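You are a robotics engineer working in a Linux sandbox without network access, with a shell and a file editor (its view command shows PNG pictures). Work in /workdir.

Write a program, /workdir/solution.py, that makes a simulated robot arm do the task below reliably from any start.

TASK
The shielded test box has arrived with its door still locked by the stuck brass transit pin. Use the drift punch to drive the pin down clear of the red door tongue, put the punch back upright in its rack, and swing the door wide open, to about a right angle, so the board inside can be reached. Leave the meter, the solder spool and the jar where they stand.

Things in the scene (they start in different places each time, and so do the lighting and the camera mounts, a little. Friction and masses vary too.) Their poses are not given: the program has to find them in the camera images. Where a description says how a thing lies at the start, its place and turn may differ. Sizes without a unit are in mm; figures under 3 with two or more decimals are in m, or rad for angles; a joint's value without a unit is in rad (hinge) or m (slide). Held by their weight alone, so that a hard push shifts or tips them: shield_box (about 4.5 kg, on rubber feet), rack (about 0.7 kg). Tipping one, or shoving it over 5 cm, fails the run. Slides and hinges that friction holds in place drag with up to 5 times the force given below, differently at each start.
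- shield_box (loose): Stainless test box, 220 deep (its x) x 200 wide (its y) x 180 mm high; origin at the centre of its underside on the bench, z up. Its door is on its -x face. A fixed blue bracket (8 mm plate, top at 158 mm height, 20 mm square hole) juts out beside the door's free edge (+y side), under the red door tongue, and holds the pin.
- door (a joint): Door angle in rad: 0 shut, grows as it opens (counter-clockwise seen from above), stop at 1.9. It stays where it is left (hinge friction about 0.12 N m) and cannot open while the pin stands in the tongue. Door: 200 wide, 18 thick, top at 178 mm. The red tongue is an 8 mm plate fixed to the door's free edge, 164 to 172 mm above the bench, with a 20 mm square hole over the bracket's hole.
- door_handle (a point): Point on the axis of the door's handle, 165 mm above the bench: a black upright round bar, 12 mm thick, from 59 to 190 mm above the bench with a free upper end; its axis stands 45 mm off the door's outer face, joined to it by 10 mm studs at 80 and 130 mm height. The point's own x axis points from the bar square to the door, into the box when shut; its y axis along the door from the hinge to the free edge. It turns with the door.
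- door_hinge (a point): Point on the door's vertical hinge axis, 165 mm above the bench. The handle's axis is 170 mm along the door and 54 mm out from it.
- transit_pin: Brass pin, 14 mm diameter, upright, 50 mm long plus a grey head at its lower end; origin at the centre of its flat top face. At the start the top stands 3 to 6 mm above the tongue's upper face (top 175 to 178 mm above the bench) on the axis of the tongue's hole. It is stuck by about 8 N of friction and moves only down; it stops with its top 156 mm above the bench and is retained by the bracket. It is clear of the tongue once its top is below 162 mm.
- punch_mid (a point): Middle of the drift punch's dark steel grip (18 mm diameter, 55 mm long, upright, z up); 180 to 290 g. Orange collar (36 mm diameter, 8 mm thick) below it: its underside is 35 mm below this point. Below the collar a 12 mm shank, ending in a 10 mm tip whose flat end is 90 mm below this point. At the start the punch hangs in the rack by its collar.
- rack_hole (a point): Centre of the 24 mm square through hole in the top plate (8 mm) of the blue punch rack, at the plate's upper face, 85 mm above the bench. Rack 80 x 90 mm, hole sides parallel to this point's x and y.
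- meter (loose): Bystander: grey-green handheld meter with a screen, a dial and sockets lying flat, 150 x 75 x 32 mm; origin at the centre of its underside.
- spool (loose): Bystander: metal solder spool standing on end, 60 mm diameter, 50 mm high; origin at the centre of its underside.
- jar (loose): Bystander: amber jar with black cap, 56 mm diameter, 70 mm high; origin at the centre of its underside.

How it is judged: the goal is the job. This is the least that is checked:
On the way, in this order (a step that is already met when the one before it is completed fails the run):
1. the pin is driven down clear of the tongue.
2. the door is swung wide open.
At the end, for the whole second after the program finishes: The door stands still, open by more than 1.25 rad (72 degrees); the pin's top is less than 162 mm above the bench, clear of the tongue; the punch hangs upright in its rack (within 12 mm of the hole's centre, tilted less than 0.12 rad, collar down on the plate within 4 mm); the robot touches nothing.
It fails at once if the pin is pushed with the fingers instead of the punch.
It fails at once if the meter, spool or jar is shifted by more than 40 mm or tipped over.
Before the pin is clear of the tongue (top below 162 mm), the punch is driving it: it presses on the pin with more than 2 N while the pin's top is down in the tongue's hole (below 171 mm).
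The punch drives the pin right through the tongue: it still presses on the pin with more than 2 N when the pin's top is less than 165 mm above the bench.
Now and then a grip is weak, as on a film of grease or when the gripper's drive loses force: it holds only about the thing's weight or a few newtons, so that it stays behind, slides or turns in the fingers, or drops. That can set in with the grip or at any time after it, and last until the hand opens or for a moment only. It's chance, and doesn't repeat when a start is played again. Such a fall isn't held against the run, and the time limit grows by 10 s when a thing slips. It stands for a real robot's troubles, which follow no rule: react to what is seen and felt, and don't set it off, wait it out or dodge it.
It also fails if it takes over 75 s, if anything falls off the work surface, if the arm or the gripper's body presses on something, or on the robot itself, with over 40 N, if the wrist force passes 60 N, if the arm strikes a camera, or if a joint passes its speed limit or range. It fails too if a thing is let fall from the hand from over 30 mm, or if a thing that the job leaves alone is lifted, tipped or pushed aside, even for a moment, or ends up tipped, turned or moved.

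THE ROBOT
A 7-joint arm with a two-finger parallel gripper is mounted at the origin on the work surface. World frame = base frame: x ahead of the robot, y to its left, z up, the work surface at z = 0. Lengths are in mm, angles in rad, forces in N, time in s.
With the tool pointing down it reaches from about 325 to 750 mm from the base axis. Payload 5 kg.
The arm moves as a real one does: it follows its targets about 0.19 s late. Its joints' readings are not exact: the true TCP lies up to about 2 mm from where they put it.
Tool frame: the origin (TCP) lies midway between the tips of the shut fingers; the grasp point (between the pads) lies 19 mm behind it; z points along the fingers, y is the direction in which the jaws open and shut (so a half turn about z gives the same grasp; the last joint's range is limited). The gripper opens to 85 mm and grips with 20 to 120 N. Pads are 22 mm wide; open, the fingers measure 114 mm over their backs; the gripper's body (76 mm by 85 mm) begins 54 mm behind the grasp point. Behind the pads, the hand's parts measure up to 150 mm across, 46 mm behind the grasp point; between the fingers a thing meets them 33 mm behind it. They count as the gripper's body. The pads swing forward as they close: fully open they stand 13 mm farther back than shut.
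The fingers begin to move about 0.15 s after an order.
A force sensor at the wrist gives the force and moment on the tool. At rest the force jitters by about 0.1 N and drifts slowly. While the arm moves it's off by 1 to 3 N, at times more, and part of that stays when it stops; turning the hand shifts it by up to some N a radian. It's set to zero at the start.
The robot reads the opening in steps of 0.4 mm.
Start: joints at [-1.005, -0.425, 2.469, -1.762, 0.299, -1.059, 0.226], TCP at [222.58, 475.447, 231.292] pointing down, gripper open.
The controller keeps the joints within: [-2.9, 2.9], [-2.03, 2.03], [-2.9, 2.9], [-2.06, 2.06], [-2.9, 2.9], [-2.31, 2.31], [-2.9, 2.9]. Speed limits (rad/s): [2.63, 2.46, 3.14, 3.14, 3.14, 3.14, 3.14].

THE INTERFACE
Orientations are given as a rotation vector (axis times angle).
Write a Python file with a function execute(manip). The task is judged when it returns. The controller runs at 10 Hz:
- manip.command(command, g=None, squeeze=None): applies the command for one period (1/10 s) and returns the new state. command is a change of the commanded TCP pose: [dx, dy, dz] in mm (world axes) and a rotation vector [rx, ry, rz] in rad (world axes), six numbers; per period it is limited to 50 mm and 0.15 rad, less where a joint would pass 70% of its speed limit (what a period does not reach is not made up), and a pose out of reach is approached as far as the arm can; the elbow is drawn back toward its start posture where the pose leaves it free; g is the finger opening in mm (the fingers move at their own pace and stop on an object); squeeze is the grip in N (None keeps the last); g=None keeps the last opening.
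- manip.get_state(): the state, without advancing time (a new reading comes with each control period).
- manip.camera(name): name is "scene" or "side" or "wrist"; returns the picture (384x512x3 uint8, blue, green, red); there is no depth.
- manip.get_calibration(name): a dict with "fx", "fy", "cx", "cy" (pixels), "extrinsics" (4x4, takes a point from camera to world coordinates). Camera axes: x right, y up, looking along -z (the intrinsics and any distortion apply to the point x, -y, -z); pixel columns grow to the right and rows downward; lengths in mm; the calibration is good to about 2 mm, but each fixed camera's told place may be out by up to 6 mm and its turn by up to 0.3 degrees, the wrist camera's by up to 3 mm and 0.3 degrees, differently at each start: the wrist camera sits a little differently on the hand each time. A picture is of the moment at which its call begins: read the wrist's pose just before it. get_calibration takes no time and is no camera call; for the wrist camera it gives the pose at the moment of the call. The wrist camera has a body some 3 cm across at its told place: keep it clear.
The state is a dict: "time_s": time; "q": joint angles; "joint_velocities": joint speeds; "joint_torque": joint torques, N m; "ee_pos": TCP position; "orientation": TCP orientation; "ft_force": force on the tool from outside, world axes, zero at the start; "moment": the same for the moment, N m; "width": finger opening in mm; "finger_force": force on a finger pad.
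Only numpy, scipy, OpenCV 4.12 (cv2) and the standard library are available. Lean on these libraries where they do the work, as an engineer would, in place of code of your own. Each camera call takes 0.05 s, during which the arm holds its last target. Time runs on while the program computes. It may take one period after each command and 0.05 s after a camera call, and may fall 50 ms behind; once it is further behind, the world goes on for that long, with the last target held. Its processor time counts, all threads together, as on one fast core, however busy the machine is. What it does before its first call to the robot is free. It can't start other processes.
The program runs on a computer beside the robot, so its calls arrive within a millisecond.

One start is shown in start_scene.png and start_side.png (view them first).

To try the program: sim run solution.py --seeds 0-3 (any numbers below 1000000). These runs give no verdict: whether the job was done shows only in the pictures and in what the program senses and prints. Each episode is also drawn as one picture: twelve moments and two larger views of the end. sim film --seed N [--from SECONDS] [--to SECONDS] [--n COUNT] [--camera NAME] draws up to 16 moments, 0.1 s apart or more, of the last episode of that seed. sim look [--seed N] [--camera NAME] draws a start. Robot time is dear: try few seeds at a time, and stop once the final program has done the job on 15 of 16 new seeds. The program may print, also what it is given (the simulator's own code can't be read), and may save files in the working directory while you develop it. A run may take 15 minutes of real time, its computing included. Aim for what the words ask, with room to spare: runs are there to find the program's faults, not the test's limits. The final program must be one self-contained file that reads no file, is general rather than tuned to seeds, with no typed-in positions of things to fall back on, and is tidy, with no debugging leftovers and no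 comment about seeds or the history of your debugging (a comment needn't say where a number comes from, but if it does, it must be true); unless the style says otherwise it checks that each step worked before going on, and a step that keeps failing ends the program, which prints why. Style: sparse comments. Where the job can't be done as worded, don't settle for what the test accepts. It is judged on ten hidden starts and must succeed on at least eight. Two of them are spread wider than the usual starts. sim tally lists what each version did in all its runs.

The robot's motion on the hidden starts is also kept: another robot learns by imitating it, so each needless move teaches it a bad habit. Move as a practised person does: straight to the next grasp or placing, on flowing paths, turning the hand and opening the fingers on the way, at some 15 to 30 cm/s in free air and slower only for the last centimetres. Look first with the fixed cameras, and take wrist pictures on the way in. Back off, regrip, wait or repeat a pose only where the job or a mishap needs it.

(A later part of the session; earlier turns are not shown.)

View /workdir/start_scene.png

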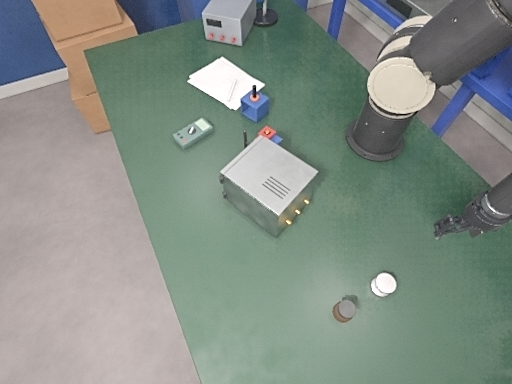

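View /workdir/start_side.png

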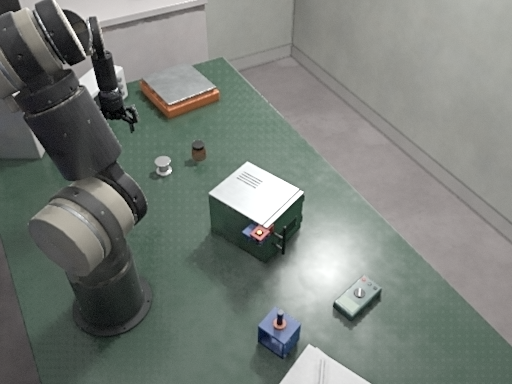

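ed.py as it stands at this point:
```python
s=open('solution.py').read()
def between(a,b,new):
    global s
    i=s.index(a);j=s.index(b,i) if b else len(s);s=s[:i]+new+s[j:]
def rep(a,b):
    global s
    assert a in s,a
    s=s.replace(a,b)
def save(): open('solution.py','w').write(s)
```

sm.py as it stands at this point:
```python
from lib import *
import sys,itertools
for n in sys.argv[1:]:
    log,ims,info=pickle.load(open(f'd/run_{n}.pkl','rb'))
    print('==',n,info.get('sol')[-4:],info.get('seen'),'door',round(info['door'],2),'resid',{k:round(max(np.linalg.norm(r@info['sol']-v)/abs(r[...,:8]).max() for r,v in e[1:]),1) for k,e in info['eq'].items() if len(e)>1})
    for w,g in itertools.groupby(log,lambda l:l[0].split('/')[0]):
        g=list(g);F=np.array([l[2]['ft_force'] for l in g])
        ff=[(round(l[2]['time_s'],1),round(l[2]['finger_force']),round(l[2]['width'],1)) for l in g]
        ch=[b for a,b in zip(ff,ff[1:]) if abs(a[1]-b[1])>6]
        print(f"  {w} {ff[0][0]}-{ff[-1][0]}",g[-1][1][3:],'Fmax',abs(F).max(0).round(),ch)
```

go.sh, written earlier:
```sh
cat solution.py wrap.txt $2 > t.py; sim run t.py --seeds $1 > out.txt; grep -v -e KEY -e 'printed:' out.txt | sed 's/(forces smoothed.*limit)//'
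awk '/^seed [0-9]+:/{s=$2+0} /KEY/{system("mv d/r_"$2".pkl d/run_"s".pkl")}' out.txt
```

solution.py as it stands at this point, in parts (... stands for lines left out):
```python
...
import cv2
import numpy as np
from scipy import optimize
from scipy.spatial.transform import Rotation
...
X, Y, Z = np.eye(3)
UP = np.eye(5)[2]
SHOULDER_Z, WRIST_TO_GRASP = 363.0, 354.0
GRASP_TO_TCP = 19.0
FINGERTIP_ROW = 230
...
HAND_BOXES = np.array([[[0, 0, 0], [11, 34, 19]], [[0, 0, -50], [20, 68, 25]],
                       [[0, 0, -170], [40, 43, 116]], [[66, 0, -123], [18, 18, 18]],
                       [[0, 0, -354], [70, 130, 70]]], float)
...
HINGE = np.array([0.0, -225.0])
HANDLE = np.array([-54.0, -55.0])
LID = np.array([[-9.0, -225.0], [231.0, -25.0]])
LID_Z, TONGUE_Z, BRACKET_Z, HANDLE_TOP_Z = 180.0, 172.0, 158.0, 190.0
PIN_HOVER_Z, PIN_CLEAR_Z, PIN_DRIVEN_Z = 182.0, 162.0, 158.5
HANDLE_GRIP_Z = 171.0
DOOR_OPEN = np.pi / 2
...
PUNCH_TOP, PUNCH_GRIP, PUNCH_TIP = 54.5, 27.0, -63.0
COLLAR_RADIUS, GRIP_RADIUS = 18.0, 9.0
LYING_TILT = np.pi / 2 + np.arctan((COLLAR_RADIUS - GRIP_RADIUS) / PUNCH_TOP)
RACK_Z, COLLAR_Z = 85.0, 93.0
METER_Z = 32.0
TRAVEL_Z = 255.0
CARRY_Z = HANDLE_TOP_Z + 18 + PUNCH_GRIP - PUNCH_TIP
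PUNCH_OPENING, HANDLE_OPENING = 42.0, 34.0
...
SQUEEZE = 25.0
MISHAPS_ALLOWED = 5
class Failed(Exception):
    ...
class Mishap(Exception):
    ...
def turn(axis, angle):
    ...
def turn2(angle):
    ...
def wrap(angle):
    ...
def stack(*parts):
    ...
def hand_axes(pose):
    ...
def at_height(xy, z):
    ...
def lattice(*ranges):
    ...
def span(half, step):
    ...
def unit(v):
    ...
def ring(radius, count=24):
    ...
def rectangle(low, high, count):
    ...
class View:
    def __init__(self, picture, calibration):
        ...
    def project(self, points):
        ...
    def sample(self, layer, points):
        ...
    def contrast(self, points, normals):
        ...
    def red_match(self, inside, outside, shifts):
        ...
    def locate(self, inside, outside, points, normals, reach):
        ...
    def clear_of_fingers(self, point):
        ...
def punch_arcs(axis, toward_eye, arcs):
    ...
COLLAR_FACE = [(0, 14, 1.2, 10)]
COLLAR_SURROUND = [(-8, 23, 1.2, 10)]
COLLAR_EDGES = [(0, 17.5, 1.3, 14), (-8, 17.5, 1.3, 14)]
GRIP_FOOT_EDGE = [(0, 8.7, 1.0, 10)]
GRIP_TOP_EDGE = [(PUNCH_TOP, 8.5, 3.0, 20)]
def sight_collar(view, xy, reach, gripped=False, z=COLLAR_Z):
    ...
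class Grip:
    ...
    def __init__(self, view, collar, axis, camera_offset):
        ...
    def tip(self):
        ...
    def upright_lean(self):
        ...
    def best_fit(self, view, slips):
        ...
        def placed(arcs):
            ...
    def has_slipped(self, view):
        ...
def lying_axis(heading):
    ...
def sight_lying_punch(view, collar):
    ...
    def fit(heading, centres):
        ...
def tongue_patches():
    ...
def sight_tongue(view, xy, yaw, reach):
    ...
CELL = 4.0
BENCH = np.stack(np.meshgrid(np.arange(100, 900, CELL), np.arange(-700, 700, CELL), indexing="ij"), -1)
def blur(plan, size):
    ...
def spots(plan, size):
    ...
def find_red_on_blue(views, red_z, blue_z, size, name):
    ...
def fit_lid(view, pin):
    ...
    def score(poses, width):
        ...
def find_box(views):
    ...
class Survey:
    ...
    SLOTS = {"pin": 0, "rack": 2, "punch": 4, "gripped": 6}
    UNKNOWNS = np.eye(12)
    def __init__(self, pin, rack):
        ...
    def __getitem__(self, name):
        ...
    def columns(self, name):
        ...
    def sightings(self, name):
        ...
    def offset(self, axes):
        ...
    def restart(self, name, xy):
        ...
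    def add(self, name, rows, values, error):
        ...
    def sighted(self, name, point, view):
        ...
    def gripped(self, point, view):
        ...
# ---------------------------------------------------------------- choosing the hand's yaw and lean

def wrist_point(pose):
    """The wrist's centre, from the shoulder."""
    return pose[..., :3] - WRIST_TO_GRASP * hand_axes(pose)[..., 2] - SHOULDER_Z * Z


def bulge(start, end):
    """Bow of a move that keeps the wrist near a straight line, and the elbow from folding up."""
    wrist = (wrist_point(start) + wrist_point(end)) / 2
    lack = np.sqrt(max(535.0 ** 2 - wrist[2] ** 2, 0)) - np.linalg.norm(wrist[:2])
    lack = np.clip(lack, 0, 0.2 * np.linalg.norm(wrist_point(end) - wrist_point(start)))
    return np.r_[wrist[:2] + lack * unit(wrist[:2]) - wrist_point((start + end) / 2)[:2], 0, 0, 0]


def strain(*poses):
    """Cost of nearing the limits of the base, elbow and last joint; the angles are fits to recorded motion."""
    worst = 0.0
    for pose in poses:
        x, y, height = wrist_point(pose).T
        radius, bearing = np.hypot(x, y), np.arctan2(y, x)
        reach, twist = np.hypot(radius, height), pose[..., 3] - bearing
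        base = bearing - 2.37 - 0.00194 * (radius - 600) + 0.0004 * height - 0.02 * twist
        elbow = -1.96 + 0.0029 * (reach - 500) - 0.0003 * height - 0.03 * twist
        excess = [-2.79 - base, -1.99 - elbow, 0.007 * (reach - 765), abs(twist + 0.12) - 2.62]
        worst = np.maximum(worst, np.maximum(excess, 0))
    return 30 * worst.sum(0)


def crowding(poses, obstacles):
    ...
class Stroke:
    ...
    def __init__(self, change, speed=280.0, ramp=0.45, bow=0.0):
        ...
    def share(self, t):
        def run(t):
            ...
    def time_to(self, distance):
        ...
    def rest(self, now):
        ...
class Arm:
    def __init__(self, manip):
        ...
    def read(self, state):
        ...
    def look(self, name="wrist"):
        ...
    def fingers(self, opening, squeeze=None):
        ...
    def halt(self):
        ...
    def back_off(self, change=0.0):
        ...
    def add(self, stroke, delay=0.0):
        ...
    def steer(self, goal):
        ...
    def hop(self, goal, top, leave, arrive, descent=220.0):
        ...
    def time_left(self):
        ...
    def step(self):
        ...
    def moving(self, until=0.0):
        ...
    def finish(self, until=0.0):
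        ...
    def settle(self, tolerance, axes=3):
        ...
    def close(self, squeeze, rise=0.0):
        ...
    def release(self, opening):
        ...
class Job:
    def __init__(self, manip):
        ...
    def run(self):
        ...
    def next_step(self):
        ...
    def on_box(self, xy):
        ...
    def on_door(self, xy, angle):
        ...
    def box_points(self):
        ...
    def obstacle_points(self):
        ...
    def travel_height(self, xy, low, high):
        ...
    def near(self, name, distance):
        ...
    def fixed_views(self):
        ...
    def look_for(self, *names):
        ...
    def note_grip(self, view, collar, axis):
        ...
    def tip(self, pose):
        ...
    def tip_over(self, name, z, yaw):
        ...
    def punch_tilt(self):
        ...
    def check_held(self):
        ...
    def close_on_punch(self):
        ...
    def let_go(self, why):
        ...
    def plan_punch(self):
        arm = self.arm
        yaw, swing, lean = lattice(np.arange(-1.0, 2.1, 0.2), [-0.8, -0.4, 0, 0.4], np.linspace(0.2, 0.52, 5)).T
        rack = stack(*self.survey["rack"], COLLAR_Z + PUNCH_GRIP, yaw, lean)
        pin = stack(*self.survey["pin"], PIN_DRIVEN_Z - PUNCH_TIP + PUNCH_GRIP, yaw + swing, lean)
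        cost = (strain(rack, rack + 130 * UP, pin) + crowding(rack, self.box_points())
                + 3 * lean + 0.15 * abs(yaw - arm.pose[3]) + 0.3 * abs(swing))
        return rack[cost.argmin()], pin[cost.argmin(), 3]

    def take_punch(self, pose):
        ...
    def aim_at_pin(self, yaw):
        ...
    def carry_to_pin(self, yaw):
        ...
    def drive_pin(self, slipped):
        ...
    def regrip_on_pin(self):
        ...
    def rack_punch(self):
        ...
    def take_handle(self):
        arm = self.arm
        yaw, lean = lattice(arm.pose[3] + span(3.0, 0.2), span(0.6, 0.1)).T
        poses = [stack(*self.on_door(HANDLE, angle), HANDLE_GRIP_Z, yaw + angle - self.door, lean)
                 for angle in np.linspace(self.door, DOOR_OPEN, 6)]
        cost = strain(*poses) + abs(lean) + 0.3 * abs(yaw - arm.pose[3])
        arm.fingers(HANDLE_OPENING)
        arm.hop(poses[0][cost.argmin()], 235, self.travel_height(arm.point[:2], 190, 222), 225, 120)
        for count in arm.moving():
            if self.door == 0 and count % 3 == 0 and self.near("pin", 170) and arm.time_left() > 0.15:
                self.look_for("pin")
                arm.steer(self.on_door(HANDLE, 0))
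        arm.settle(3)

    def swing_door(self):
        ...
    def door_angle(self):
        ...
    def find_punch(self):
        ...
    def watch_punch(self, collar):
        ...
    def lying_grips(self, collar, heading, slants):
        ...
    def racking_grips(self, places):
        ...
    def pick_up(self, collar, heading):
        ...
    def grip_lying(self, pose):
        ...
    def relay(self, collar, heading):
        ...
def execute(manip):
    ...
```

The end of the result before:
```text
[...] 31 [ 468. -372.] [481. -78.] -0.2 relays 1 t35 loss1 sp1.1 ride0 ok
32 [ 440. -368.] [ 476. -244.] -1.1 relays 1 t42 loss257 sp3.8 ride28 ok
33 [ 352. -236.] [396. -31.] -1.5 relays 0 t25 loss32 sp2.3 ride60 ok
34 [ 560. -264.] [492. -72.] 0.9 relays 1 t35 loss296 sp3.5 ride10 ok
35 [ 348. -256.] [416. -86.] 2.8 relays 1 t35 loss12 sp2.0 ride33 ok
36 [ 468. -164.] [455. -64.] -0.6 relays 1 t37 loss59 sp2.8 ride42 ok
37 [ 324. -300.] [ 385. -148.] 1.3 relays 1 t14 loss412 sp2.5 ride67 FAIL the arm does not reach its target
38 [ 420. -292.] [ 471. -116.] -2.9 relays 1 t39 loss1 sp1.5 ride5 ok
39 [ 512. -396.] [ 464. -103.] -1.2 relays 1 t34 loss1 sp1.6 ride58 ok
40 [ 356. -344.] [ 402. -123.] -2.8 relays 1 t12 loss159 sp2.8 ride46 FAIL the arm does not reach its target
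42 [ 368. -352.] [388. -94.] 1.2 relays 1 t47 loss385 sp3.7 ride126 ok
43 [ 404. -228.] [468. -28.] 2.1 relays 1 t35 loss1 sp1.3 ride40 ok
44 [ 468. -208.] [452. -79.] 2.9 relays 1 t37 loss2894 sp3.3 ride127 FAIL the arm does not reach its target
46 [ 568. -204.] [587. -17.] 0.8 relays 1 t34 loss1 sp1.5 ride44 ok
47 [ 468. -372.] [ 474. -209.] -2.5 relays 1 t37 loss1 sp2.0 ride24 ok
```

```bash
cd /workdir; python - <<'E'
from ed import *
between("def bulge","def strain",'''def bulge(start, end):
    """Bow of a move that straightens the hand in a wide turn and keeps the elbow from folding up."""
    middle, bow = (start + end) / 2, np.zeros(5)
    bow[4] = -middle[4] * np.clip(abs(end[3] - start[3]) - 1.5, 0, 1)
    wrist = wrist_point(middle + bow)
    lack = np.sqrt(max(555.0 ** 2 - wrist[2] ** 2, 0)) - np.linalg.norm(wrist[:2])
    bow[:2] = unit(wrist[:2]) * np.clip(lack, 0, 0.2 * np.linalg.norm(wrist_point(end) - wrist_point(start)))
    return bow


''')
rep("[-2.79 - base, -1.99 - elbow, 0.007 * (reach - 765), abs(twist + 0.12) - 2.62]","[-2.79 - base, 0.003 * (-285 - y), -1.96 - elbow, 0.007 * (reach - 765), 0.5 * (abs(twist + 0.2) - 2.45)]")
rep("np.linspace(0.2, 0.52, 5)","np.linspace(0.2, 0.6, 6)")
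save()
E
grep -n '^class\|^def\|    def' solution.py | awk '{print $2,$3}' | sort | uniq -d; wc solution.py
export OMP_NUM_THREADS=1 OPENBLAS_NUM_THREADS=1; python mock.py nom 16; python mock.py wide 60 | grep -v 'ride0 ok'; python mock.py drop 48 | sed 's/pin.*rack \[/[/; s/\] .* drop /] /; s/racked.*relays/relays/' | grep -E 'FAIL|loss[0-9]{3}'
```

```text
def __init__(self,
def add(self,
 1013  5041 44704 solution.py
0 pin [459.  11.] 94 rack [ 440. -368.] [1.4  0.28] 1.4 cpu0.02 racked [1.4  0.28] door [0.4 0.1] relays 0 t19 loss0 sp1.4 ride0 ok
1 pin [494. 149.] 115 rack [ 352. -236.] [-0.    0.28] -0.0 cpu0.02 racked [-0.    0.28] door [-0.8 -0.3] relays 0 t19 loss0 sp1.4 ride7 ok
2 pin [492.  90.] 96 rack [ 560. -264.] [1.2 0.2] 1.2 cpu0.02 racked [1.2 0.2] door [0.6 0.2] relays 0 t19 loss0 sp1.2 ride0 ok
3 pin [437.  40.] 107 rack [ 348. -256.] [-0.4  0.2] -0.4 cpu0.02 racked [-0.4  0.2] door [-0.8 -0.1] relays 0 t18 loss0 sp1.4 ride5 ok
4 pin [462. 160.] 96 rack [ 468. -164.] [1.  0.2] 1.0 cpu0.02 racked [1.  0.2] door [0.6 0.1] relays 0 t18 loss0 sp1.1 ride3 ok
5 pin [456.  39.] 101 rack [ 324. -300.] [0.2  0.36] 0.2 cpu0.02 racked [0.2  0.36] door [0.2 0.2] relays 0 t19 loss0 sp1.3 ride0 ok
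6 pin [513.  43.] 102 rack [ 420. -292.] [0.8 0.2] 0.8 cpu0.02 racked [0.8 0.2] door [0.6 0.4] relays 0 t19 loss0 sp1.4 ride0 ok
7 pin [392. 174.] 99 rack [ 512. -396.] [1.6  0.44] 1.6 cpu0.02 racked [1.6  0.44] door [0.6 0.1] relays 0 t21 loss0 sp1.1 ride0 ok
8 pin [500.  64.] 112 rack [ 356. -344.] [0.6  0.36] 0.6 cpu0.02 racked [0.6  0.36] door [0.8 0.4] relays 0 t20 loss0 sp1.1 ride0 ok
9 pin [452. -73.] 112 rack [ 468. -184.] [1.  0.2] 1.0 cpu0.02 racked [1.  0.2] door [0.4 0.2] relays 0 t17 loss0 sp1.2 ride0 ok
10 pin [465.   7.] 97 rack [ 368. -352.] [0.8  0.28] 0.8 cpu0.02 racked [0.8  0.28] door [0.4 0.2] relays 0 t19 loss0 sp1.2 ride0 ok
11 pin [469. 159.] 95 rack [ 404. -228.] [0.4 0.2] 0.4 cpu0.02 racked [0.4 0.2] door [0.6 0.1] relays 0 t19 loss0 sp1.2 ride6 ok
12 pin [402. 163.] 98 rack [ 468. -208.] [1.  0.2] 1.0 cpu0.02 racked [1.  0.2] door [0.6 0.1] relays 0 t18 loss0 sp1.4 ride0 ok
13 pin [483. -16.] 100 rack [ 484. -228.] [1.2 0.2] 1.2 cpu0.02 racked [1.2 0.2] door [0.6 0.3] relays 0 t17 loss0 sp1.6 ride0 ok
14 pin [526.  77.] 114 rack [ 568. -204.] [1.2 0.2] 1.2 cpu0.02 racked [1.2 0.2] door [0.8 0.5] relays 0 t18 loss0 sp1.4 ride0 ok
15 pin [472.  12.] 95 rack [ 468. -372.] [1.6  0.28] 1.2 cpu0.02 racked [1.6  0.28] door [0.4 0.2] relays 0 t19 loss0 sp1.3 ride0 ok
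1 pin [462. 216.] 97 rack [ 336. -193.] [-0.2   0.36] -0.2 cpu0.02 racked [-0.2   0.36] door [-0.2 -0.2] relays 0 t19 loss1 sp1.5 ride12 ok
4 pin [549.  88.] 109 rack [ 602. -419.] [1.8 0.6] 1.8 cpu0.02 racked [1.8 0.6] door [-0.8 -0.5] relays 0 t22 loss0 sp1.8 ride13 ok
8 pin [425. 226.] 120 rack [ 392. -235.] [0.2 0.2] 0.2 cpu0.02 racked [0.2 0.2] door [-0.4 -0.2] relays 0 t20 loss0 sp1.3 ride7 ok
12 pin [410. 215.] 99 rack [ 351. -393.] [0.8  0.52] 0.8 cpu0.02 racked [0.8  0.52] door [0.8 0. ] relays 0 t22 loss1 sp1.2 ride8 ok
19 pin [444. 209.] 97 rack [ 378. -424.] [1.2  0.44] 1.2 cpu0.02 racked [1.2  0.44] door [0.6 0. ] relays 0 t22 loss0 sp1.1 ride4 ok
20 pin [416.  74.] 101 rack [ 329. -304.] [0.2  0.28] 0.2 cpu0.02 racked [0.2  0.28] door [0.2 0.1] relays 0 t19 loss0 sp1.4 ride4 ok
22 pin [433.  -2.] 103 rack [ 318. -270.] [-0.    0.36] -0.0 cpu0.03 racked [-0.    0.36] door [-0.   0.1] relays 0 t18 loss0 sp1.3 ride5 ok
24 pin [426.  58.] 108 rack [ 474. -308.] [1.  0.2] 1.0 cpu0.02 racked [1.  0.2] door [0.4 0. ] relays 0 t19 loss0 sp1.4 ride3 ok
26 pin [458.   8.] 118 rack [ 312. -255.] [-0.2   0.36] -0.2 cpu0.02 racked [-0.2   0.36] door [-0.8 -0.2] relays 0 t18 loss0 sp1.4 ride8 ok
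30 pin [407.  64.] 116 rack [ 320. -286.] [-0.    0.28] -0.0 cpu0.02 racked [-0.    0.28] door [-0.   0.1] relays 0 t19 loss0 sp1.3 ride3 ok
37 pin [501. 132.] 98 rack [ 312. -257.] [-0.    0.36] -0.0 cpu0.02 racked [-0.    0.36] door [-0.6 -0.3] relays 0 t19 loss1 sp1.5 ride11 ok
39 pin [460.  96.] 108 rack [ 333. -360.] [0.6  0.44] 0.6 cpu0.02 racked [0.6  0.44] door [0.6 0.2] relays 0 t20 loss0 sp1.1 ride1 ok
41 pin [551. 163.] 119 rack [ 330. -225.] [-0.    0.36] -0.0 cpu0.02 racked [-0.    0.36] door [-1.  -0.5] relays 0 t20 loss0 sp1.8 ride8 ok
43 pin [490. -47.] 108 rack [ 296. -222.] [-0.2   0.44] -0.2 cpu0.02 racked [-0.2   0.44] door [0.6 0.3] relays 0 t18 loss0 sp1.5 ride5 ok
44 pin [385.  15.] 91 rack [ 420. -188.] [0.4  0.28] 0.4 cpu0.02 racked [0.4  0.28] door [0.4 0.2] relays 0 t17 loss0 sp1.4 ride2 ok
49 pin [433. 112.] 111 rack [ 415. -278.] [0.8 0.2] 0.8 cpu0.02 racked [0.8 0.2] door [0.6 0.1] relays 0 t19 loss0 sp1.2 ride3 ok
54 pin [404.  90.] 88 rack [ 315. -290.] [0.2  0.36] 0.2 cpu0.03 racked [0.2  0.36] door [0.2 0.1] relays 0 t19 loss0 sp1.2 ride4 ok
55 pin [526. 192.] 105 rack [ 360. -380.] [0.8  0.44] 0.8 cpu0.02 racked [0.8  0.44] door [-0.8 -0.4] relays 0 t22 loss1 sp1.8 ride8 ok
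59 pin [478. 180.] 92 rack [ 327. -342.] [0.6  0.44] 0.6 cpu0.02 racked [0.6  0.44] door [0.6 0.1] relays 0 t21 loss1 sp1.2 ride6 ok
3 [ 348. -256.] [ 272. -153.] 0.5 relays 0 t28 loss175 sp4.7 ride22 ok
5 [ 324. -300.] [357. -89.] -1.3 relays 1 t42 loss416 sp5.1 ride21 ok
10 [ 368. -352.] [ 410. -122.] -2.2 relays 1 t16 loss458 sp2.2 ride81 FAIL the arm does not reach its target
13 [ 484. -228.] [360. -45.] -1.5 relays 0 t29 loss357 sp3.7 ride53 ok
15 [ 468. -372.] [ 502. -200.] -2.9 relays 1 t39 loss100 sp2.3 ride10 ok
25 [ 468. -184.] [ 462. -169.] -0.8 relays 1 t5 loss0 sp1.0 ride0 FAIL the dropped punch lies where the hand cannot get at it
26 [ 368. -352.] [ 295. -128.] 1.3 relays 1 t16 loss600 sp3.0 ride62 FAIL the arm does not reach its target
36 [ 468. -164.] [455. -64.] -0.6 relays 1 t39 loss189 sp2.0 ride81 ok
37 [ 324. -300.] [ 385. -148.] 1.3 relays 1 t14 loss380 sp2.9 ride65 FAIL the arm does not reach its target
40 [ 356. -344.] [ 402. -123.] -2.8 relays 1 t12 loss140 sp5.4 ride44 FAIL the arm does not reach its target
42 [ 368. -352.] [388. -94.] 1.2 relays 1 t17 loss1094 sp4.4 ride86 FAIL the arm does not reach its target
```

```bash
cd /workdir; sed -i 's/cost = strain(\*poses) + abs(lean)/cost = strain(poses[0] + 65 * UP, *poses) + abs(lean)/' solution.py; sh go.sh 21 f_drop.txt; sh go.sh 23-26 f_drop.txt; python sm.py 21 23 24 25 26 | grep ==
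```

```bash
cd /workdir; sed -n '1,110p;380,900p' solution.py
```

```text
seed 21: ran (10.36 s, 0.66 s of it while the program computed)
  peaks : {'wrist_N': 3.72, 'joint_speed': 0.34}
    FAULT [np.str_('carry_to_pin'), np.int64(9), 0]
    SLIP [-25.05    0.102] at [ 522. -218.  298.]
    Mishap: the punch left the fingers
    coarse [452. -72.  18.]
    lying (array([443.2, -48.4,  18. ]), np.float64(0.375)) 8.325
    grip (array([[ 4.70742211e+02, -3.75586539e+01,  2.50000000e+01,
             3.75000000e-01,  8.50000000e-01]]), array([15.6870824]))
    Stopped: the dropped punch lies where the hand cannot get at it
seed 21 drawn, picture: /workdir/pics/film_49_21.png
1 run
seed 23: stopped at 36.58 s: the arm or the gripper's body pressed on something with over 40 N (arm wrist1 on shield_box_c1) (36.58 s, 0.82 s of it while the program computed)
  peaks : {'wrist_N': 14.43, 'joint_speed': 0.59}
    FAULT [np.str_('carry_to_pin'), np.int64(15), 0]
    SLIP [-34.85    0.417] at [520. -21. 300.]
    Mishap: the punch left the fingers
    coarse [528. -56.  18.]
    lying (array([550.13333333, -53.18333333,  18.        ]), np.float64(-1.1099999999999999)) 8.8167
    grip (array([[563.29492479, -79.69522996,  25.        ,  -1.11      ,
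              0.65      ]]), array([7.91511862]))
    coarse [ 716. -132.   18.]
    lying (array([ 713.5, -132.3,   18. ]), np.float64(-2.94)) 23.7583
    grip (array([[ 6.84500290e+02, -1.38226632e+02,  2.50000000e+01,
             2.01592654e-01, -6.50000000e-01]]), array([1.70033971]))
seed 24: stopped at 47.36 s: the force at the wrist passed 60 N (47.36 s, 0.8 s of it while the program computed)
  peaks : {'wrist_N': 61.88, 'joint_speed': 0.58}
    FAULT [np.str_('rack_punch'), np.int64(13), 0]
    SLIP [-1.9    0.002] at [473.  87. 278.]
    SLIP [-0.05  -0.003] at [473.  89. 271.]
    Mishap: the punch left the fingers
    coarse [ 468. -208.   18.]
    lying (array([ 471.35, -207.65,   18.  ]), np.float64(-1.3949999999999998)) 14.4083
    grip (array([[ 476.52665732, -236.79293004,   25.        ,   -1.395     ,
               0.65      ]]), array([37.20981114]))
    coarse [ 520. -140.   18.]
    lying (array([ 525.2, -138.5,   18. ]), np.float64(1.0050000000000001)) 30.35
    grip (array([[ 541.06774164, -113.51354512,   25.        ,    1.005     ,
               0.65      ]]), array([0.62533707]))
    Mishap: the punch does not enter the rack's hole
    Mishap: the punch does not enter the rack's hole
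seed 25: ran (11.54 s, 0.89 s of it while the program computed)
  peaks : {'wrist_N': 3.56, 'joint_speed': 0.27}
    FAULT [np.str_('carry_to_pin'), np.int64(11), 0]
    SLIP [-7.95e+00 -3.00e-03] at [ 488. -145.  300.]
    SLIP [-36.7     0.424] at [491. -75. 300.]
    Mishap: the punch left the fingers
    coarse [512. -52.  18.]
    lying (array([ 456.86993007, -143.43411588,   18.        ]), np.float64(2.1300000000000003)) 9.475
    grip (array([[ 441.16725911, -118.34359423,   25.        ,   -1.01159265,
              -0.85      ]]), array([19.34845679]))
    Stopped: the dropped punch lies where the hand cannot get at it
seed 26: stopped at 37.11 s: the arm or the gripper's body pressed on something with over 40 N (arm upper2 on shield_box_c1) (37.11 s, 0.8 s of it while the program computed)
  peaks : {'wrist_N': 37.82, 'joint_speed': 0.6}
    FAULT [np.str_('carry_to_pin'), np.int64(11), 0]
    Mishap: the punch left the fingers
    coarse [ 460. -192.   18.]
    lying (array([ 456.7, -188.7,   18. ]), np.float64(1.47)) 8.7583
    grip (array([[ 459.67843358, -159.25111062,   25.        ,   -1.67159265,
              -0.65      ]]), array([4.60715823]))
    coarse [ 436. -164.   18.]
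    lying (array([ 434.7, -166.9,   18. ]), np.float64(0.24)) 21.825
    grip (array([[ 4.63450753e+02, -1.59864210e+02,  2.50000000e+01,
             2.40000000e-01,  6.50000000e-01]]), array([0.93649634]))
    Mishap: the punch does not enter the rack's hole
seed 23 drawn, picture: /workdir/pics/film_53_23.png
seed 24 drawn, picture: /workdir/pics/film_53_24.png
seed 25 drawn, picture: /workdir/pics/film_53_25.png
seed 26 drawn, picture: /workdir/pics/film_53_26.png
4 run
== 21 [-0.72  0.38 -0.11  0.23] {'camera': 0, 'pin': 1, 'rack': 3, 'punch': 0, 'gripped': 2} door 0.0 resid {'pin': np.float64(1.5), 'rack': np.float64(0.4), 'gripped': np.float64(0.0)}
== 23 [-0.17  0.48  0.05 -0.02] {'camera': 0, 'pin': 3, 'rack': 3, 'punch': 0, 'gripped': 2} door 0.0 resid {'pin': np.float64(0.7), 'rack': np.float64(0.8), 'gripped': np.float64(0.1)}
== 24 [-0.84  2.65 -0.15  0.31] {'camera': 0, 'pin': 4, 'rack': 3, 'punch': 0, 'gripped': 2} door 0.0 resid {'pin': np.float64(0.3), 'rack': np.float64(0.5), 'gripped': np.float64(0.1)}
== 25 [ 0.26  2.38  0.04 -0.09] {'camera': 0, 'pin': 3, 'rack': 4, 'punch': 0, 'gripped': 2} door 0.0 resid {'pin': np.float64(0.4), 'rack': np.float64(0.2), 'gripped': np.float64(0.1)}
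== 26 [ 1.12  1.15  0.2  -0.41] {'camera': 0, 'pin': 2, 'rack': 3, 'punch': 0, 'gripped': 2} door 0.0 resid {'pin': np.float64(2.1), 'rack': np.float64(2.1), 'gripped': np.float64(0.1)}
```

```text
"""Drive the transit pin down with the punch, rack the punch, swing the door open.

A hand pose is (x, y, z, yaw, lean): the grasp point, the heading of the camera's side of the
hand, and the lean of the wrist toward that side, about the jaws' axis. Units: mm, rad, N, s.
"""
import cv2
import numpy as np
from scipy import optimize
from scipy.spatial.transform import Rotation

cv2.setNumThreads(1)
X, Y, Z = np.eye(3)
UP = np.eye(5)[2]

SHOULDER_Z, WRIST_TO_GRASP = 363.0, 354.0
GRASP_TO_TCP = 19.0
FINGERTIP_ROW = 230
# Centres and half sizes, from the grasp point: pads, linkage, body, camera, wrist.
HAND_BOXES = np.array([[[0, 0, 0], [11, 34, 19]], [[0, 0, -50], [20, 68, 25]],
                       [[0, 0, -170], [40, 43, 116]], [[66, 0, -123], [18, 18, 18]],
                       [[0, 0, -354], [70, 130, 70]]], float)

# The box's parts, in its own axes from the pin.
HINGE = np.array([0.0, -225.0])
HANDLE = np.array([-54.0, -55.0])
LID = np.array([[-9.0, -225.0], [231.0, -25.0]])
LID_Z, TONGUE_Z, BRACKET_Z, HANDLE_TOP_Z = 180.0, 172.0, 158.0, 190.0
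PIN_HOVER_Z, PIN_CLEAR_Z, PIN_DRIVEN_Z = 182.0, 162.0, 158.5
HANDLE_GRIP_Z = 171.0
DOOR_OPEN = np.pi / 2

# The punch, along its axis from the collar's upper face.
PUNCH_TOP, PUNCH_GRIP, PUNCH_TIP = 54.5, 27.0, -63.0
COLLAR_RADIUS, GRIP_RADIUS = 18.0, 9.0
LYING_TILT = np.pi / 2 + np.arctan((COLLAR_RADIUS - GRIP_RADIUS) / PUNCH_TOP)
RACK_Z, COLLAR_Z = 85.0, 93.0
METER_Z = 32.0

TRAVEL_Z = 255.0
CARRY_Z = HANDLE_TOP_Z + 18 + PUNCH_GRIP - PUNCH_TIP
PUNCH_OPENING, HANDLE_OPENING = 42.0, 34.0
# A light grip: the punch slides in it before the wrist is overloaded.
SQUEEZE = 25.0
MISHAPS_ALLOWED = 5


class Failed(Exception):
    """The job cannot go on."""


class Mishap(Exception):
    """A step went wrong and is worth another try."""


def turn(axis, angle):
    cross = np.cross(np.eye(3), axis)
    angle = np.asarray(angle)[..., None, None]
    return np.eye(3) + np.sin(angle) * cross + (1 - np.cos(angle)) * (cross @ cross)


def turn2(angle):
    return turn(Z, angle)[..., :2, :2]


def wrap(angle):
    return (angle + np.pi) % (2 * np.pi) - np.pi


def stack(*parts):
    return np.stack(np.broadcast_arrays(*parts), -1)


def hand_axes(pose):
    return turn(Z, pose[..., 3]) @ turn(Y, pose[..., 4]) * [1, -1, -1]


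def at_height(xy, z):
    xy = np.asarray(xy, float)
    return np.concatenate([xy, np.full(xy.shape[:-1] + (1,), z)], -1)


def lattice(*ranges):
    return np.stack(np.meshgrid(*ranges, indexing="ij"), -1).reshape(-1, len(ranges))


def span(half, step):
    count = round(half / step)
    return np.arange(-count, count + 1) * float(step)


def unit(v):
    return v / np.maximum(np.linalg.norm(v, axis=-1, keepdims=True), 1e-9)


def ring(radius, count=24):
    return radius * turn2(np.linspace(0, 2 * np.pi, count, endpoint=False))[:, :, 0]


def rectangle(low, high, count):
    """Points along a rectangle's sides (-x, +x, +y, -y) and their outward normals."""
    (x0, y0), (x1, y1) = low, high
    sides = [((x0, y0), (x0, y1)), ((x1, y0), (x1, y1)), ((x0, y1), (x1, y1)), ((x0, y0), (x1, y0))]
    points = np.vstack([np.linspace(a, b, count + 2)[1:-1] for a, b in sides])
    return points, np.repeat([[-1.0, 0], [1, 0], [0, 1], [0, -1]], count, axis=0)


# ---------------------------------------------------------------- seeing

class View:
    def __init__(self, picture, calibration):
        self.add(name, rows, point[:2], np.hypot(0.5 * (np.linalg.norm(ray) / 200) ** 2, view.smear))

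    def gripped(self, point, view):
        """The gripped collar lies midway between the jaws."""
        self.restart("gripped", point[:2])
        self.sighted("gripped", point, view)
        jaws = view.hand_axes[:2, 1]
        self.add("gripped", jaws @ self.columns("gripped"), jaws @ view.hand[:2], 0.2)


# ---------------------------------------------------------------- choosing the hand's yaw and lean

def wrist_point(pose):
    """The wrist's centre, from the shoulder."""
    return pose[..., :3] - WRIST_TO_GRASP * hand_axes(pose)[..., 2] - SHOULDER_Z * Z


def bulge(start, end):
    """Bow of a move that straightens the hand in a wide turn and keeps the elbow from folding up."""
    middle, bow = (start + end) / 2, np.zeros(5)
    bow[4] = -middle[4] * np.clip(abs(end[3] - start[3]) - 1.5, 0, 1)
    wrist = wrist_point(middle + bow)
    lack = np.sqrt(max(555.0 ** 2 - wrist[2] ** 2, 0)) - np.linalg.norm(wrist[:2])
    bow[:2] = unit(wrist[:2]) * np.clip(lack, 0, 0.2 * np.linalg.norm(wrist_point(end) - wrist_point(start)))
    return bow


def strain(*poses):
    """Cost of nearing the limits of the base, elbow and last joint; the angles are fits to recorded motion."""
    worst = 0.0
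    for pose in poses:
        x, y, height = wrist_point(pose).T
        radius, bearing = np.hypot(x, y), np.arctan2(y, x)
        reach, twist = np.hypot(radius, height), pose[..., 3] - bearing
        base = bearing - 2.37 - 0.00194 * (radius - 600) + 0.0004 * height - 0.02 * twist
        elbow = -1.96 + 0.0029 * (reach - 500) - 0.0003 * height - 0.03 * twist
        excess = [-2.79 - base, 0.003 * (-285 - y), -1.96 - elbow, 0.007 * (reach - 765), 0.5 * (abs(twist + 0.2) - 2.45)]
        worst = np.maximum(worst, np.maximum(excess, 0))
    return 30 * worst.sum(0)


def crowding(poses, obstacles):
    """Cost of the hand coming within 15 mm of the obstacle points."""
    local = (obstacles - poses[:, None, :3]) @ hand_axes(poses)
    gap = np.min([(abs(local - centre) - half).max(2).min(1) for centre, half in HAND_BOXES], axis=0)
    return 0.3 * np.maximum(15 - gap, 0)


# ---------------------------------------------------------------- moving

class Stroke:
    """A change of pose with eased ends; strokes that overlap in time add up to a rounded path."""

    def __init__(self, change, speed=280.0, ramp=0.45, bow=0.0):
        self.change, self.bow, self.start = change, bow, 0.0
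        cruise = max(np.linalg.norm(change[:3]) / speed, np.linalg.norm(change[3:]) / 0.95)
        self.ramp = min(ramp, max(np.sqrt(ramp * cruise), 0.1))
        self.duration = self.ramp + max(cruise, self.ramp)

    def share(self, t):
        def run(t):
            eased = np.clip(t, 0, self.ramp)
            return (eased - np.sin(np.pi * eased / self.ramp) * self.ramp / np.pi) / 2 + np.maximum(t - self.ramp, 0)
        return (run(t) - run(t - self.duration + self.ramp)) / (self.duration - self.ramp)

    def time_to(self, distance):
        times = np.linspace(0, self.duration, 30)
        return np.interp(distance, self.share(times) * np.linalg.norm(self.change[:3]), times)

    def rest(self, now):
        u = self.share(now - self.start)
        return (1 - u) * (self.change - 4 * u * self.bow)


class Arm:
    def __init__(self, manip):
        self.manip = manip
        self.pose = np.zeros(5)
        self.opening = self.squeeze = None
        self.clock = 0.0
        self.read(manip.get_state())
        self.pose = self.measured.copy()
        self.halt()

    def read(self, state):
        self.state = state
        self.force = np.array(state["ft_force"])
        self.axes = Rotation.from_rotvec(state["orientation"]).as_matrix()
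        self.point = state["ee_pos"] - GRASP_TO_TCP * self.axes[:, 2]
        yaw = np.arctan2(self.axes[0, 1], -self.axes[1, 1])
        yaw = self.pose[3] + wrap(yaw - self.pose[3])
        self.measured = np.r_[self.point, yaw, np.arctan2(-self.axes[2, 0], -self.axes[2, 2])]

    def look(self, name="wrist"):
        calibration = self.manip.get_calibration(name)
        view = View(self.manip.camera(name), calibration)
        view.hand, view.hand_axes = self.point, self.axes
        view.smear = 0.06 * np.linalg.norm(self.pose[:3] - self.point)  # the lag measures the speed
        self.clock += 0.05
        return view

    def fingers(self, opening, squeeze=None):
        self.opening, self.squeeze = opening, squeeze

    def halt(self):
        self.goal, self.strokes = self.pose.copy(), []

    def back_off(self, change=0.0):
        """Withdraw the target, which leads the arm, to where the arm is."""
        self.goal, self.strokes = self.measured + change, []
        self.step()

    def add(self, stroke, delay=0.0):
        stroke.start = self.clock + delay
        self.strokes.append(stroke)
        self.goal = self.goal + stroke.change

    def steer(self, goal):
        """Blend in a new goal; coordinates left off its end stay as they are."""
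        change = np.r_[goal, self.goal[len(goal):]] - self.goal
        if np.linalg.norm(change) > 0.1:
            self.add(Stroke(change, 100))

    def hop(self, goal, top, leave, arrive, descent=220.0):
        """Up, across and down, moving sideways only above the heights leave and arrive."""
        start = self.goal
        top = max(top, start[2], goal[2])
        up, down = Stroke((top - start[2]) * UP, 250, 0.35), Stroke((goal[2] - top) * UP, descent)
        across = Stroke((goal - start) * (1 - UP), bow=bulge(start + up.change, goal - down.change))
        wait = up.time_to(leave - start[2]) if leave > start[2] else 0.0
        early = down.time_to(top - arrive) if top > arrive else 0.0
        self.add(up)
        self.add(across, wait)
        self.add(down, max(wait + across.duration - early, up.duration - up.ramp))

    def time_left(self):
        return max([s.start + s.duration - self.clock for s in self.strokes], default=0.0)

    def step(self):
        self.clock += 0.1
        self.strokes = [s for s in self.strokes if s.start + s.duration > self.clock + 1e-6]
        change = self.goal - sum(s.rest(self.clock) for s in self.strokes) - self.pose
        change /= max(1, np.linalg.norm(change[:3]) / 49, np.linalg.norm(change[3:]) / 0.148)
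        before, after = hand_axes(self.pose), hand_axes(self.pose + change)
        shift = change[:3] + GRASP_TO_TCP * (after - before)[:, 2]
        spin = Rotation.from_matrix(after @ before.T).as_rotvec()
        self.pose = self.pose + change
        self.read(self.manip.command(np.r_[shift, spin], g=self.opening, squeeze=self.squeeze))

    def moving(self, until=0.0):
        """Step through the strokes, yielding the count of periods."""
        count = 0
        while self.time_left() > until:
            self.step()
            count += 1
            yield count

    def finish(self, until=0.0):
        for _ in self.moving(until):
            pass

    def settle(self, tolerance, axes=3):
        """Let the arm catch up, and make up for whatever the controller cut off on the way."""
        for count in range(1, 26):
            if np.linalg.norm((self.measured - self.goal)[:axes]) < tolerance:
                return
            if count % 7 == 0:
                goal, self.pose = self.goal, self.measured.copy()
                self.halt()
                self.add(Stroke(goal - self.pose, 100))
                self.finish()
            self.step()
        raise Failed("the arm does not reach its target")

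    def close(self, squeeze, rise=0.0):
        """Shut the fingers while rising a little; returns how far the thing gripped has come up."""
        self.fingers(0.0, squeeze)
        bite = self.point[2]
        for count in range(12):
            width, z, free = self.state["width"], self.point[2], self.state["finger_force"] < 5
            if count < 3:
                self.goal[2] += rise / 3
            self.step()
            if free:
                bite = (z + self.point[2]) / 2
            if count > 2 and abs(self.state["width"] - width) < 0.5:
                break
        return max(self.point[2] - bite, 0.0)

    def release(self, opening):
        self.fingers(opening)
        for _ in range(10):
            if self.state["width"] > opening - 9:
                break
            self.step()


# ---------------------------------------------------------------- the job

class Job:
    def __init__(self, manip):
        self.arm = Arm(manip)
        self.first_views = self.fixed_views()
        pin, self.box_yaw = find_box(self.first_views)
        self.survey = Survey(pin, find_red_on_blue(self.first_views, COLLAR_Z, RACK_Z, 12, "punch"))
        self.punch = "untouched"
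        self.grip = None
        self.relays = 0
        self.pin_down = False
        self.door = 0.0

    def run(self):
        mishaps = 0
        while self.door < DOOR_OPEN - 0.15:
            try:
                self.next_step()
            except Mishap as mishap:
                mishaps += 1
                if mishaps > MISHAPS_ALLOWED:
                    raise Failed(f"too many mishaps, the last: {mishap}") from None
                print("Mishap:", mishap)

    def next_step(self):
        if self.punch == "lost":
            self.find_punch()
        elif self.punch == "held":
            self.rack_punch()
        elif not self.pin_down:
            rack_pose, pin_yaw = self.plan_punch()
            self.take_punch(rack_pose)
            slipped = self.carry_to_pin(pin_yaw)
            self.drive_pin(slipped)
        else:
            self.take_handle()
            self.swing_door()

    # The scene

    def on_box(self, xy):
        return self.survey["pin"] + xy @ turn2(-self.box_yaw)

    def on_door(self, xy, angle):
        return self.on_box(HINGE + (xy - HINGE) @ turn2(-angle))

    def box_points(self):
        walls = self.on_box(rectangle(*LID, 8)[0])
        return np.vstack([*[at_height(walls, z) for z in np.linspace(20, LID_Z, 5)],
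                          at_height(self.on_box(lattice(*np.linspace(*LID, 4).T)), LID_Z),
                          at_height(self.on_box(lattice([-21, 0, 21, 50], [-25, 0, 20])), TONGUE_Z),
                          *[at_height(self.on_box(HANDLE), z) for z in np.linspace(60, HANDLE_TOP_Z, 5)]])

    def obstacle_points(self):
        """The box, the rack, and wherever both fixed cameras first saw edges at the meter's height."""
        edges = []
        for view in self.first_views:
            plan = view.sample(view.pale, at_height(BENCH, METER_Z))
            edges.append(blur(cv2.morphologyEx(plan, cv2.MORPH_GRADIENT, np.ones((3, 3))), 6))
        clutter = 16 * np.unique(np.round(BENCH[np.minimum(*edges) > 0.22] / 16), axis=0)
        clutter = clutter[np.linalg.norm(clutter - self.arm.point[:2], axis=1) < 250]
        return np.vstack([self.box_points(), at_height(clutter, METER_Z),
                          *[at_height(self.survey["rack"] + ring(52, 12), z) for z in (20, 50, RACK_Z)]])

    def travel_height(self, xy, low, high):
        """Height above which the hand may move sideways at xy: the nearer the box, the higher."""
        return np.interp(np.linalg.norm(self.box_points()[:, :2] - xy, axis=1).min(), [80, 200], [high, low])

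    def near(self, name, distance):
        return np.linalg.norm(self.arm.point[:2] - self.survey[name]) < distance

    def fixed_views(self):
        return [self.arm.look("scene"), self.arm.look("side")]

    def look_for(self, *names):
        view = self.arm.look()
        for name in names:
            xy, reach = self.survey[name], 6 if self.survey.sightings(name) > 1 else 20
            if view.clear_of_fingers(at_height(xy, TONGUE_Z if name == "pin" else COLLAR_Z)):
                point = sight_tongue(view, xy, self.box_yaw, reach) if name == "pin" else sight_collar(view, xy, reach)
                self.survey.sighted(name, point, view)
        return view

    # The punch in the hand

    def note_grip(self, view, collar, axis):
        self.grip = Grip(view, collar, axis, self.survey.offset(view.hand_axes))
        self.punch = "held"

    def tip(self, pose):
        return pose[:3] + hand_axes(pose) @ self.grip.tip()

    def tip_over(self, name, z, yaw):
        pose = np.r_[0, 0, 0, yaw, self.grip.upright_lean()]
        return np.r_[at_height(self.survey[name], z) - self.tip(pose), pose[3:]]

    def punch_tilt(self):
        return abs(self.grip.upright_lean() - self.arm.measured[4])

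    def check_held(self):
        if self.arm.state["width"] < 1.5 * GRIP_RADIUS:
            self.arm.halt()
            self.punch = "lost"
            raise Mishap("the punch left the fingers")

    def close_on_punch(self):
        """Rising while closing keeps the pads from pressing the punch onto its support."""
        lifted = self.arm.close(SQUEEZE, rise=2.4)
        if abs(self.arm.state["width"] - 2 * GRIP_RADIUS) > 3:
            self.let_go("the fingers missed the punch's grip")
        return lifted

    def let_go(self, why):
        self.arm.release(PUNCH_OPENING)
        self.punch = "lost"
        raise Mishap(why)

    # The steps

    def plan_punch(self):
        arm = self.arm
        yaw, swing, lean = lattice(np.arange(-1.0, 2.1, 0.2), [-0.8, -0.4, 0, 0.4], np.linspace(0.2, 0.6, 6)).T
        rack = stack(*self.survey["rack"], COLLAR_Z + PUNCH_GRIP, yaw, lean)
        pin = stack(*self.survey["pin"], PIN_DRIVEN_Z - PUNCH_TIP + PUNCH_GRIP, yaw + swing, lean)
        cost = (strain(rack, rack + 130 * UP, pin) + crowding(rack, self.box_points())
                + 3 * lean + 0.15 * abs(yaw - arm.pose[3]) + 0.3 * abs(swing))
        return rack[cost.argmin()], pin[cost.argmin(), 3]

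    def take_punch(self, pose):
        arm = self.arm
        target = "rack" if self.punch == "untouched" else "punch"
        self.survey.restart("punch", self.survey["rack"])
        arm.fingers(PUNCH_OPENING)
        arm.hop(pose, TRAVEL_Z, 225, self.travel_height(pose[:2], 205, 240), 150)
        for count in arm.moving():
            names = [name for name in ("pin", target) if self.near(name, 170)]
            if names and count % 3 == 0 and arm.time_left() > 0.15:
                self.look_for(*names)
                arm.steer(self.survey[target])
        if not self.survey.sightings(target):
            self.let_go("the wrist camera does not show the punch in its rack")
        arm.settle(3)
        lifted = self.close_on_punch()
        if arm.state["finger_force"] < 0.7 * SQUEEZE:
            arm.release(PUNCH_OPENING)
            lifted = self.close_on_punch()
        view = arm.look()
        collar = sight_collar(view, self.survey[target], 6, gripped=True, z=COLLAR_Z + lifted)
        if collar is None:
            self.let_go("the punch's collar does not show between the fingers")
        self.survey.gripped(collar, view)
        self.note_grip(view, at_height(self.survey["gripped"], collar[2]), Z)

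    def aim_at_pin(self, yaw):
        slipped = self.grip.has_slipped(self.look_for("pin"))
        self.grip.collar[:2] = self.survey["gripped"]
        self.arm.steer(self.tip_over("pin", PIN_HOVER_Z, yaw))
        return slipped

    def carry_to_pin(self, yaw):
        """Returns whether the punch slipped on the way."""
        arm = self.arm
        arm.hop(self.tip_over("pin", PIN_HOVER_Z, yaw), CARRY_Z,
                self.travel_height(arm.point[:2], 205, CARRY_Z - 25), CARRY_Z - 6, 100)
        slipped = False
        for count in arm.moving():
            self.check_held()
            if count % 3 == 0 and self.near("pin", 230) and arm.time_left() > 0.15:
                slipped |= self.aim_at_pin(yaw)
        slipped |= self.aim_at_pin(yaw)
        if not self.survey.sightings("pin"):
            raise Mishap("the wrist camera does not show the tongue")
        arm.settle(1.8, axes=2)
        return slipped

    def drive_pin(self, slipped):
        """Push to a depth between clear and the pin's stop, slowly if the pin is stiff."""
        arm = self.arm
        unloaded, friction = arm.force[2], 0.0
        for count in range(130):
            self.check_held()
            load, z = arm.force[2] - unloaded, self.tip(arm.measured)[2]
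            if load > 48 or (z < PIN_CLEAR_Z and load > max(friction, 8) + 6):
                break
            if (count % 4 == 0 or z < PIN_DRIVEN_Z) and self.grip.has_slipped(arm.look()):
                slipped, z = True, self.tip(arm.measured)[2]
            if z < PIN_DRIVEN_Z or self.punch_tilt() > 0.2:
                break
            if z > PIN_CLEAR_Z:
                friction = max(friction, load)
            speed = min(16, 3 + 1.5 * (z - PIN_DRIVEN_Z))
            if friction > 18:
                speed = min(speed, 4)
                arm.fingers(0.0, 100.0)
            arm.goal[2] -= 0.1 * speed
            arm.step()
        self.pin_down = z < PIN_CLEAR_Z - 1 and load > 3
        if load > 14 or slipped:
            arm.back_off(0.5 * UP)
        if not self.pin_down:
            raise Mishap(f"the push ended with the punch's tip at {z:.0f} mm and {load:.0f} N")
        if (slipped or arm.state["finger_force"] < 0.7 * SQUEEZE) and self.punch_tilt() < 0.1:
            self.regrip_on_pin()

    def regrip_on_pin(self):
        """Renew a failing grip while the punch stands in the tongue's hole."""
        arm = self.arm
        arm.release(30.0)
        arm.add(Stroke(max(self.grip.slip[0] - 2, 0) * UP))
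        self.close_on_punch()
        self.grip.has_slipped(arm.look())

    def rack_punch(self):
        arm = self.arm
        hover, seated = RACK_Z + 12, COLLAR_Z + PUNCH_TIP
        poses = np.array([self.tip_over("rack", seated, yaw) for yaw in arm.pose[3] + span(5.6, 0.2)])
        cost = (strain(poses, poses + 130 * UP) + crowding(poses, self.box_points())
                + 0.5 * np.sqrt(abs(poses[:, 3] - arm.pose[3])))
        yaw = poses[cost.argmin(), 3]
        top = self.tip_over("rack", HANDLE_TOP_Z + 18, yaw)[2]
        arm.hop(self.tip_over("rack", hover, yaw), top, top - 15,
                self.travel_height(self.survey["rack"], top - 70, top - 20))
        slipped = False
        for count in arm.moving(until=0.15):
            self.check_held()
            if count % 3 == 0 and self.near("rack", 120) and self.grip.has_slipped(arm.look()):
                slipped = True
                arm.steer(self.tip_over("rack", hover, yaw))
        if np.linalg.norm((arm.measured - arm.goal)[:2]) > 4:
            arm.finish()
            arm.settle(2.5, axes=2)
        unloaded = arm.force[2]
        unsure = slipped or not self.grip.from_rack
        for clearance, speed in ((14, 100), (1.2, 15)) if unsure else ((1.2, 100),):
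            arm.add(Stroke((self.tip_over("rack", seated + clearance, yaw) - arm.goal) * UP, speed))
            for _ in arm.moving():
                self.check_held()
                if arm.force[2] - unloaded > 8:
                    arm.back_off(UP)
        arm.settle(2)
        if self.tip(arm.measured)[2] > seated + 25:
            raise Mishap("the punch does not enter the rack's hole")
        arm.release(HANDLE_OPENING)
        collar = sight_collar(arm.look(), self.survey["rack"], 10, gripped=True)
        if collar is None or np.linalg.norm(collar[:2] - self.survey["rack"]) > 11:
            self.let_go("the punch does not hang in its rack")
        self.punch = "racked"

    def take_handle(self):
        arm = self.arm
        yaw, lean = lattice(arm.pose[3] + span(3.0, 0.2), span(0.6, 0.1)).T
        poses = [stack(*self.on_door(HANDLE, angle), HANDLE_GRIP_Z, yaw + angle - self.door, lean)
                 for angle in np.linspace(self.door, DOOR_OPEN, 6)]
        cost = strain(poses[0] + 65 * UP, *poses) + abs(lean) + 0.3 * abs(yaw - arm.pose[3])
        arm.fingers(HANDLE_OPENING)
        arm.hop(poses[0][cost.argmin()], 235, self.travel_height(arm.point[:2], 190, 222), 225, 120)
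        for count in arm.moving():
            if self.door == 0 and count % 3 == 0 and self.near("pin", 170) and arm.time_left() > 0.15:
                self.look_for("pin")
                arm.steer(self.on_door(HANDLE, 0))
        arm.settle(3)

    def swing_door(self):
        """Grip the handle and turn with it about the hinge, yielding to forces across the arc."""
        arm = self.arm
        unloaded, (yaw, lean), start = arm.force, arm.goal[3:], self.door
        arm.close(SQUEEZE)
        swing = Stroke(np.r_[0, 0, 0, DOOR_OPEN - start, 0], ramp=0.7)
        give, blocked = np.zeros(3), False
        for t in np.arange(0.1, swing.duration + 0.25, 0.1):
            load = arm.force - unloaded
            blocked = np.linalg.norm(load[:2]) > 28
            if blocked or arm.state["width"] < 7:
                arm.back_off()
                break
            out = at_height(unit(arm.point[:2] - self.on_box(HINGE)), 0)
            give += 0.02 * (load @ out) * out + 0.015 * load[2] * Z
            turned = swing.change[3] * swing.share(t)
            arm.goal = np.r_[at_height(self.on_door(HANDLE, start + turned), HANDLE_GRIP_Z) + give, yaw + turned, lean]
            arm.step()
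        arm.release(HANDLE_OPENING)
        arm.add(Stroke(65 * UP))
        arm.finish()
        self.door = self.door_angle()
        if blocked and self.door < 0.06:
            self.pin_down = False
            raise Mishap("the door is still locked")
        if self.door < DOOR_OPEN - 0.15:
            raise Mishap(f"the door stayed at {self.door:.2f} rad")

    def door_angle(self):
        """Where on its arc the cameras see the red tongue."""
        angles = np.arange(0, 1.9, 0.005)
        inside, outside = (at_height(self.on_door(patch, angles), TONGUE_Z) for patch in tongue_patches())
        shifts = [view.red_match(inside[0], outside[0], lattice(span(14, 1), span(14, 1), [0]))[0]
                  for view in self.first_views] + [-self.survey.offset(self.arm.axes)]
        score = sum(view.sample(view.red, inside + shift).mean(1) - view.sample(view.red, outside + shift).mean(1)
                    for view, shift in zip([*self.fixed_views(), self.arm.look()], shifts))
        if score.max() < 0.25:
            raise Failed("no camera shows the door's tongue")
        return angles[score > 0.95 * score.max()].mean()

    # A dropped punch

    def find_punch(self):
        arm = self.arm
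        arm.fingers(PUNCH_OPENING)
        arm.add(Stroke(max(TRAVEL_Z - arm.goal[2], 0) * UP))
        arm.finish()
        arm.settle(5)
        wrist, views = arm.look(), self.fixed_views()
        in_rack = at_height(self.survey["rack"] + ring(14), COLLAR_Z)
        around = at_height(self.survey["rack"] + ring(28), COLLAR_Z)
        matches = [view.red_match(in_rack, around, lattice(span(12, 2), span(12, 2), [0]))[1] for view in (wrist, *views)]
        if max(matches) > 0.55:
            self.punch = "racked"
            return
        fresh = [view.red * (cv2.dilate(first.red, np.ones((3, 3))) < 0.3) for view, first in zip(views, self.first_views)]
        best, collar = 0.04, None
        on_lid = (abs((BENCH - self.survey["pin"]) @ turn2(self.box_yaw) - LID.mean(0)) < np.ptp(LID, axis=0) / 2).all(-1)
        within_reach = abs(np.linalg.norm(BENCH, axis=-1) - 530) < 270
        for floor, area in ((0, ~on_lid), (LID_Z, on_lid)):
            plane = at_height(BENCH, floor + COLLAR_RADIUS)
```

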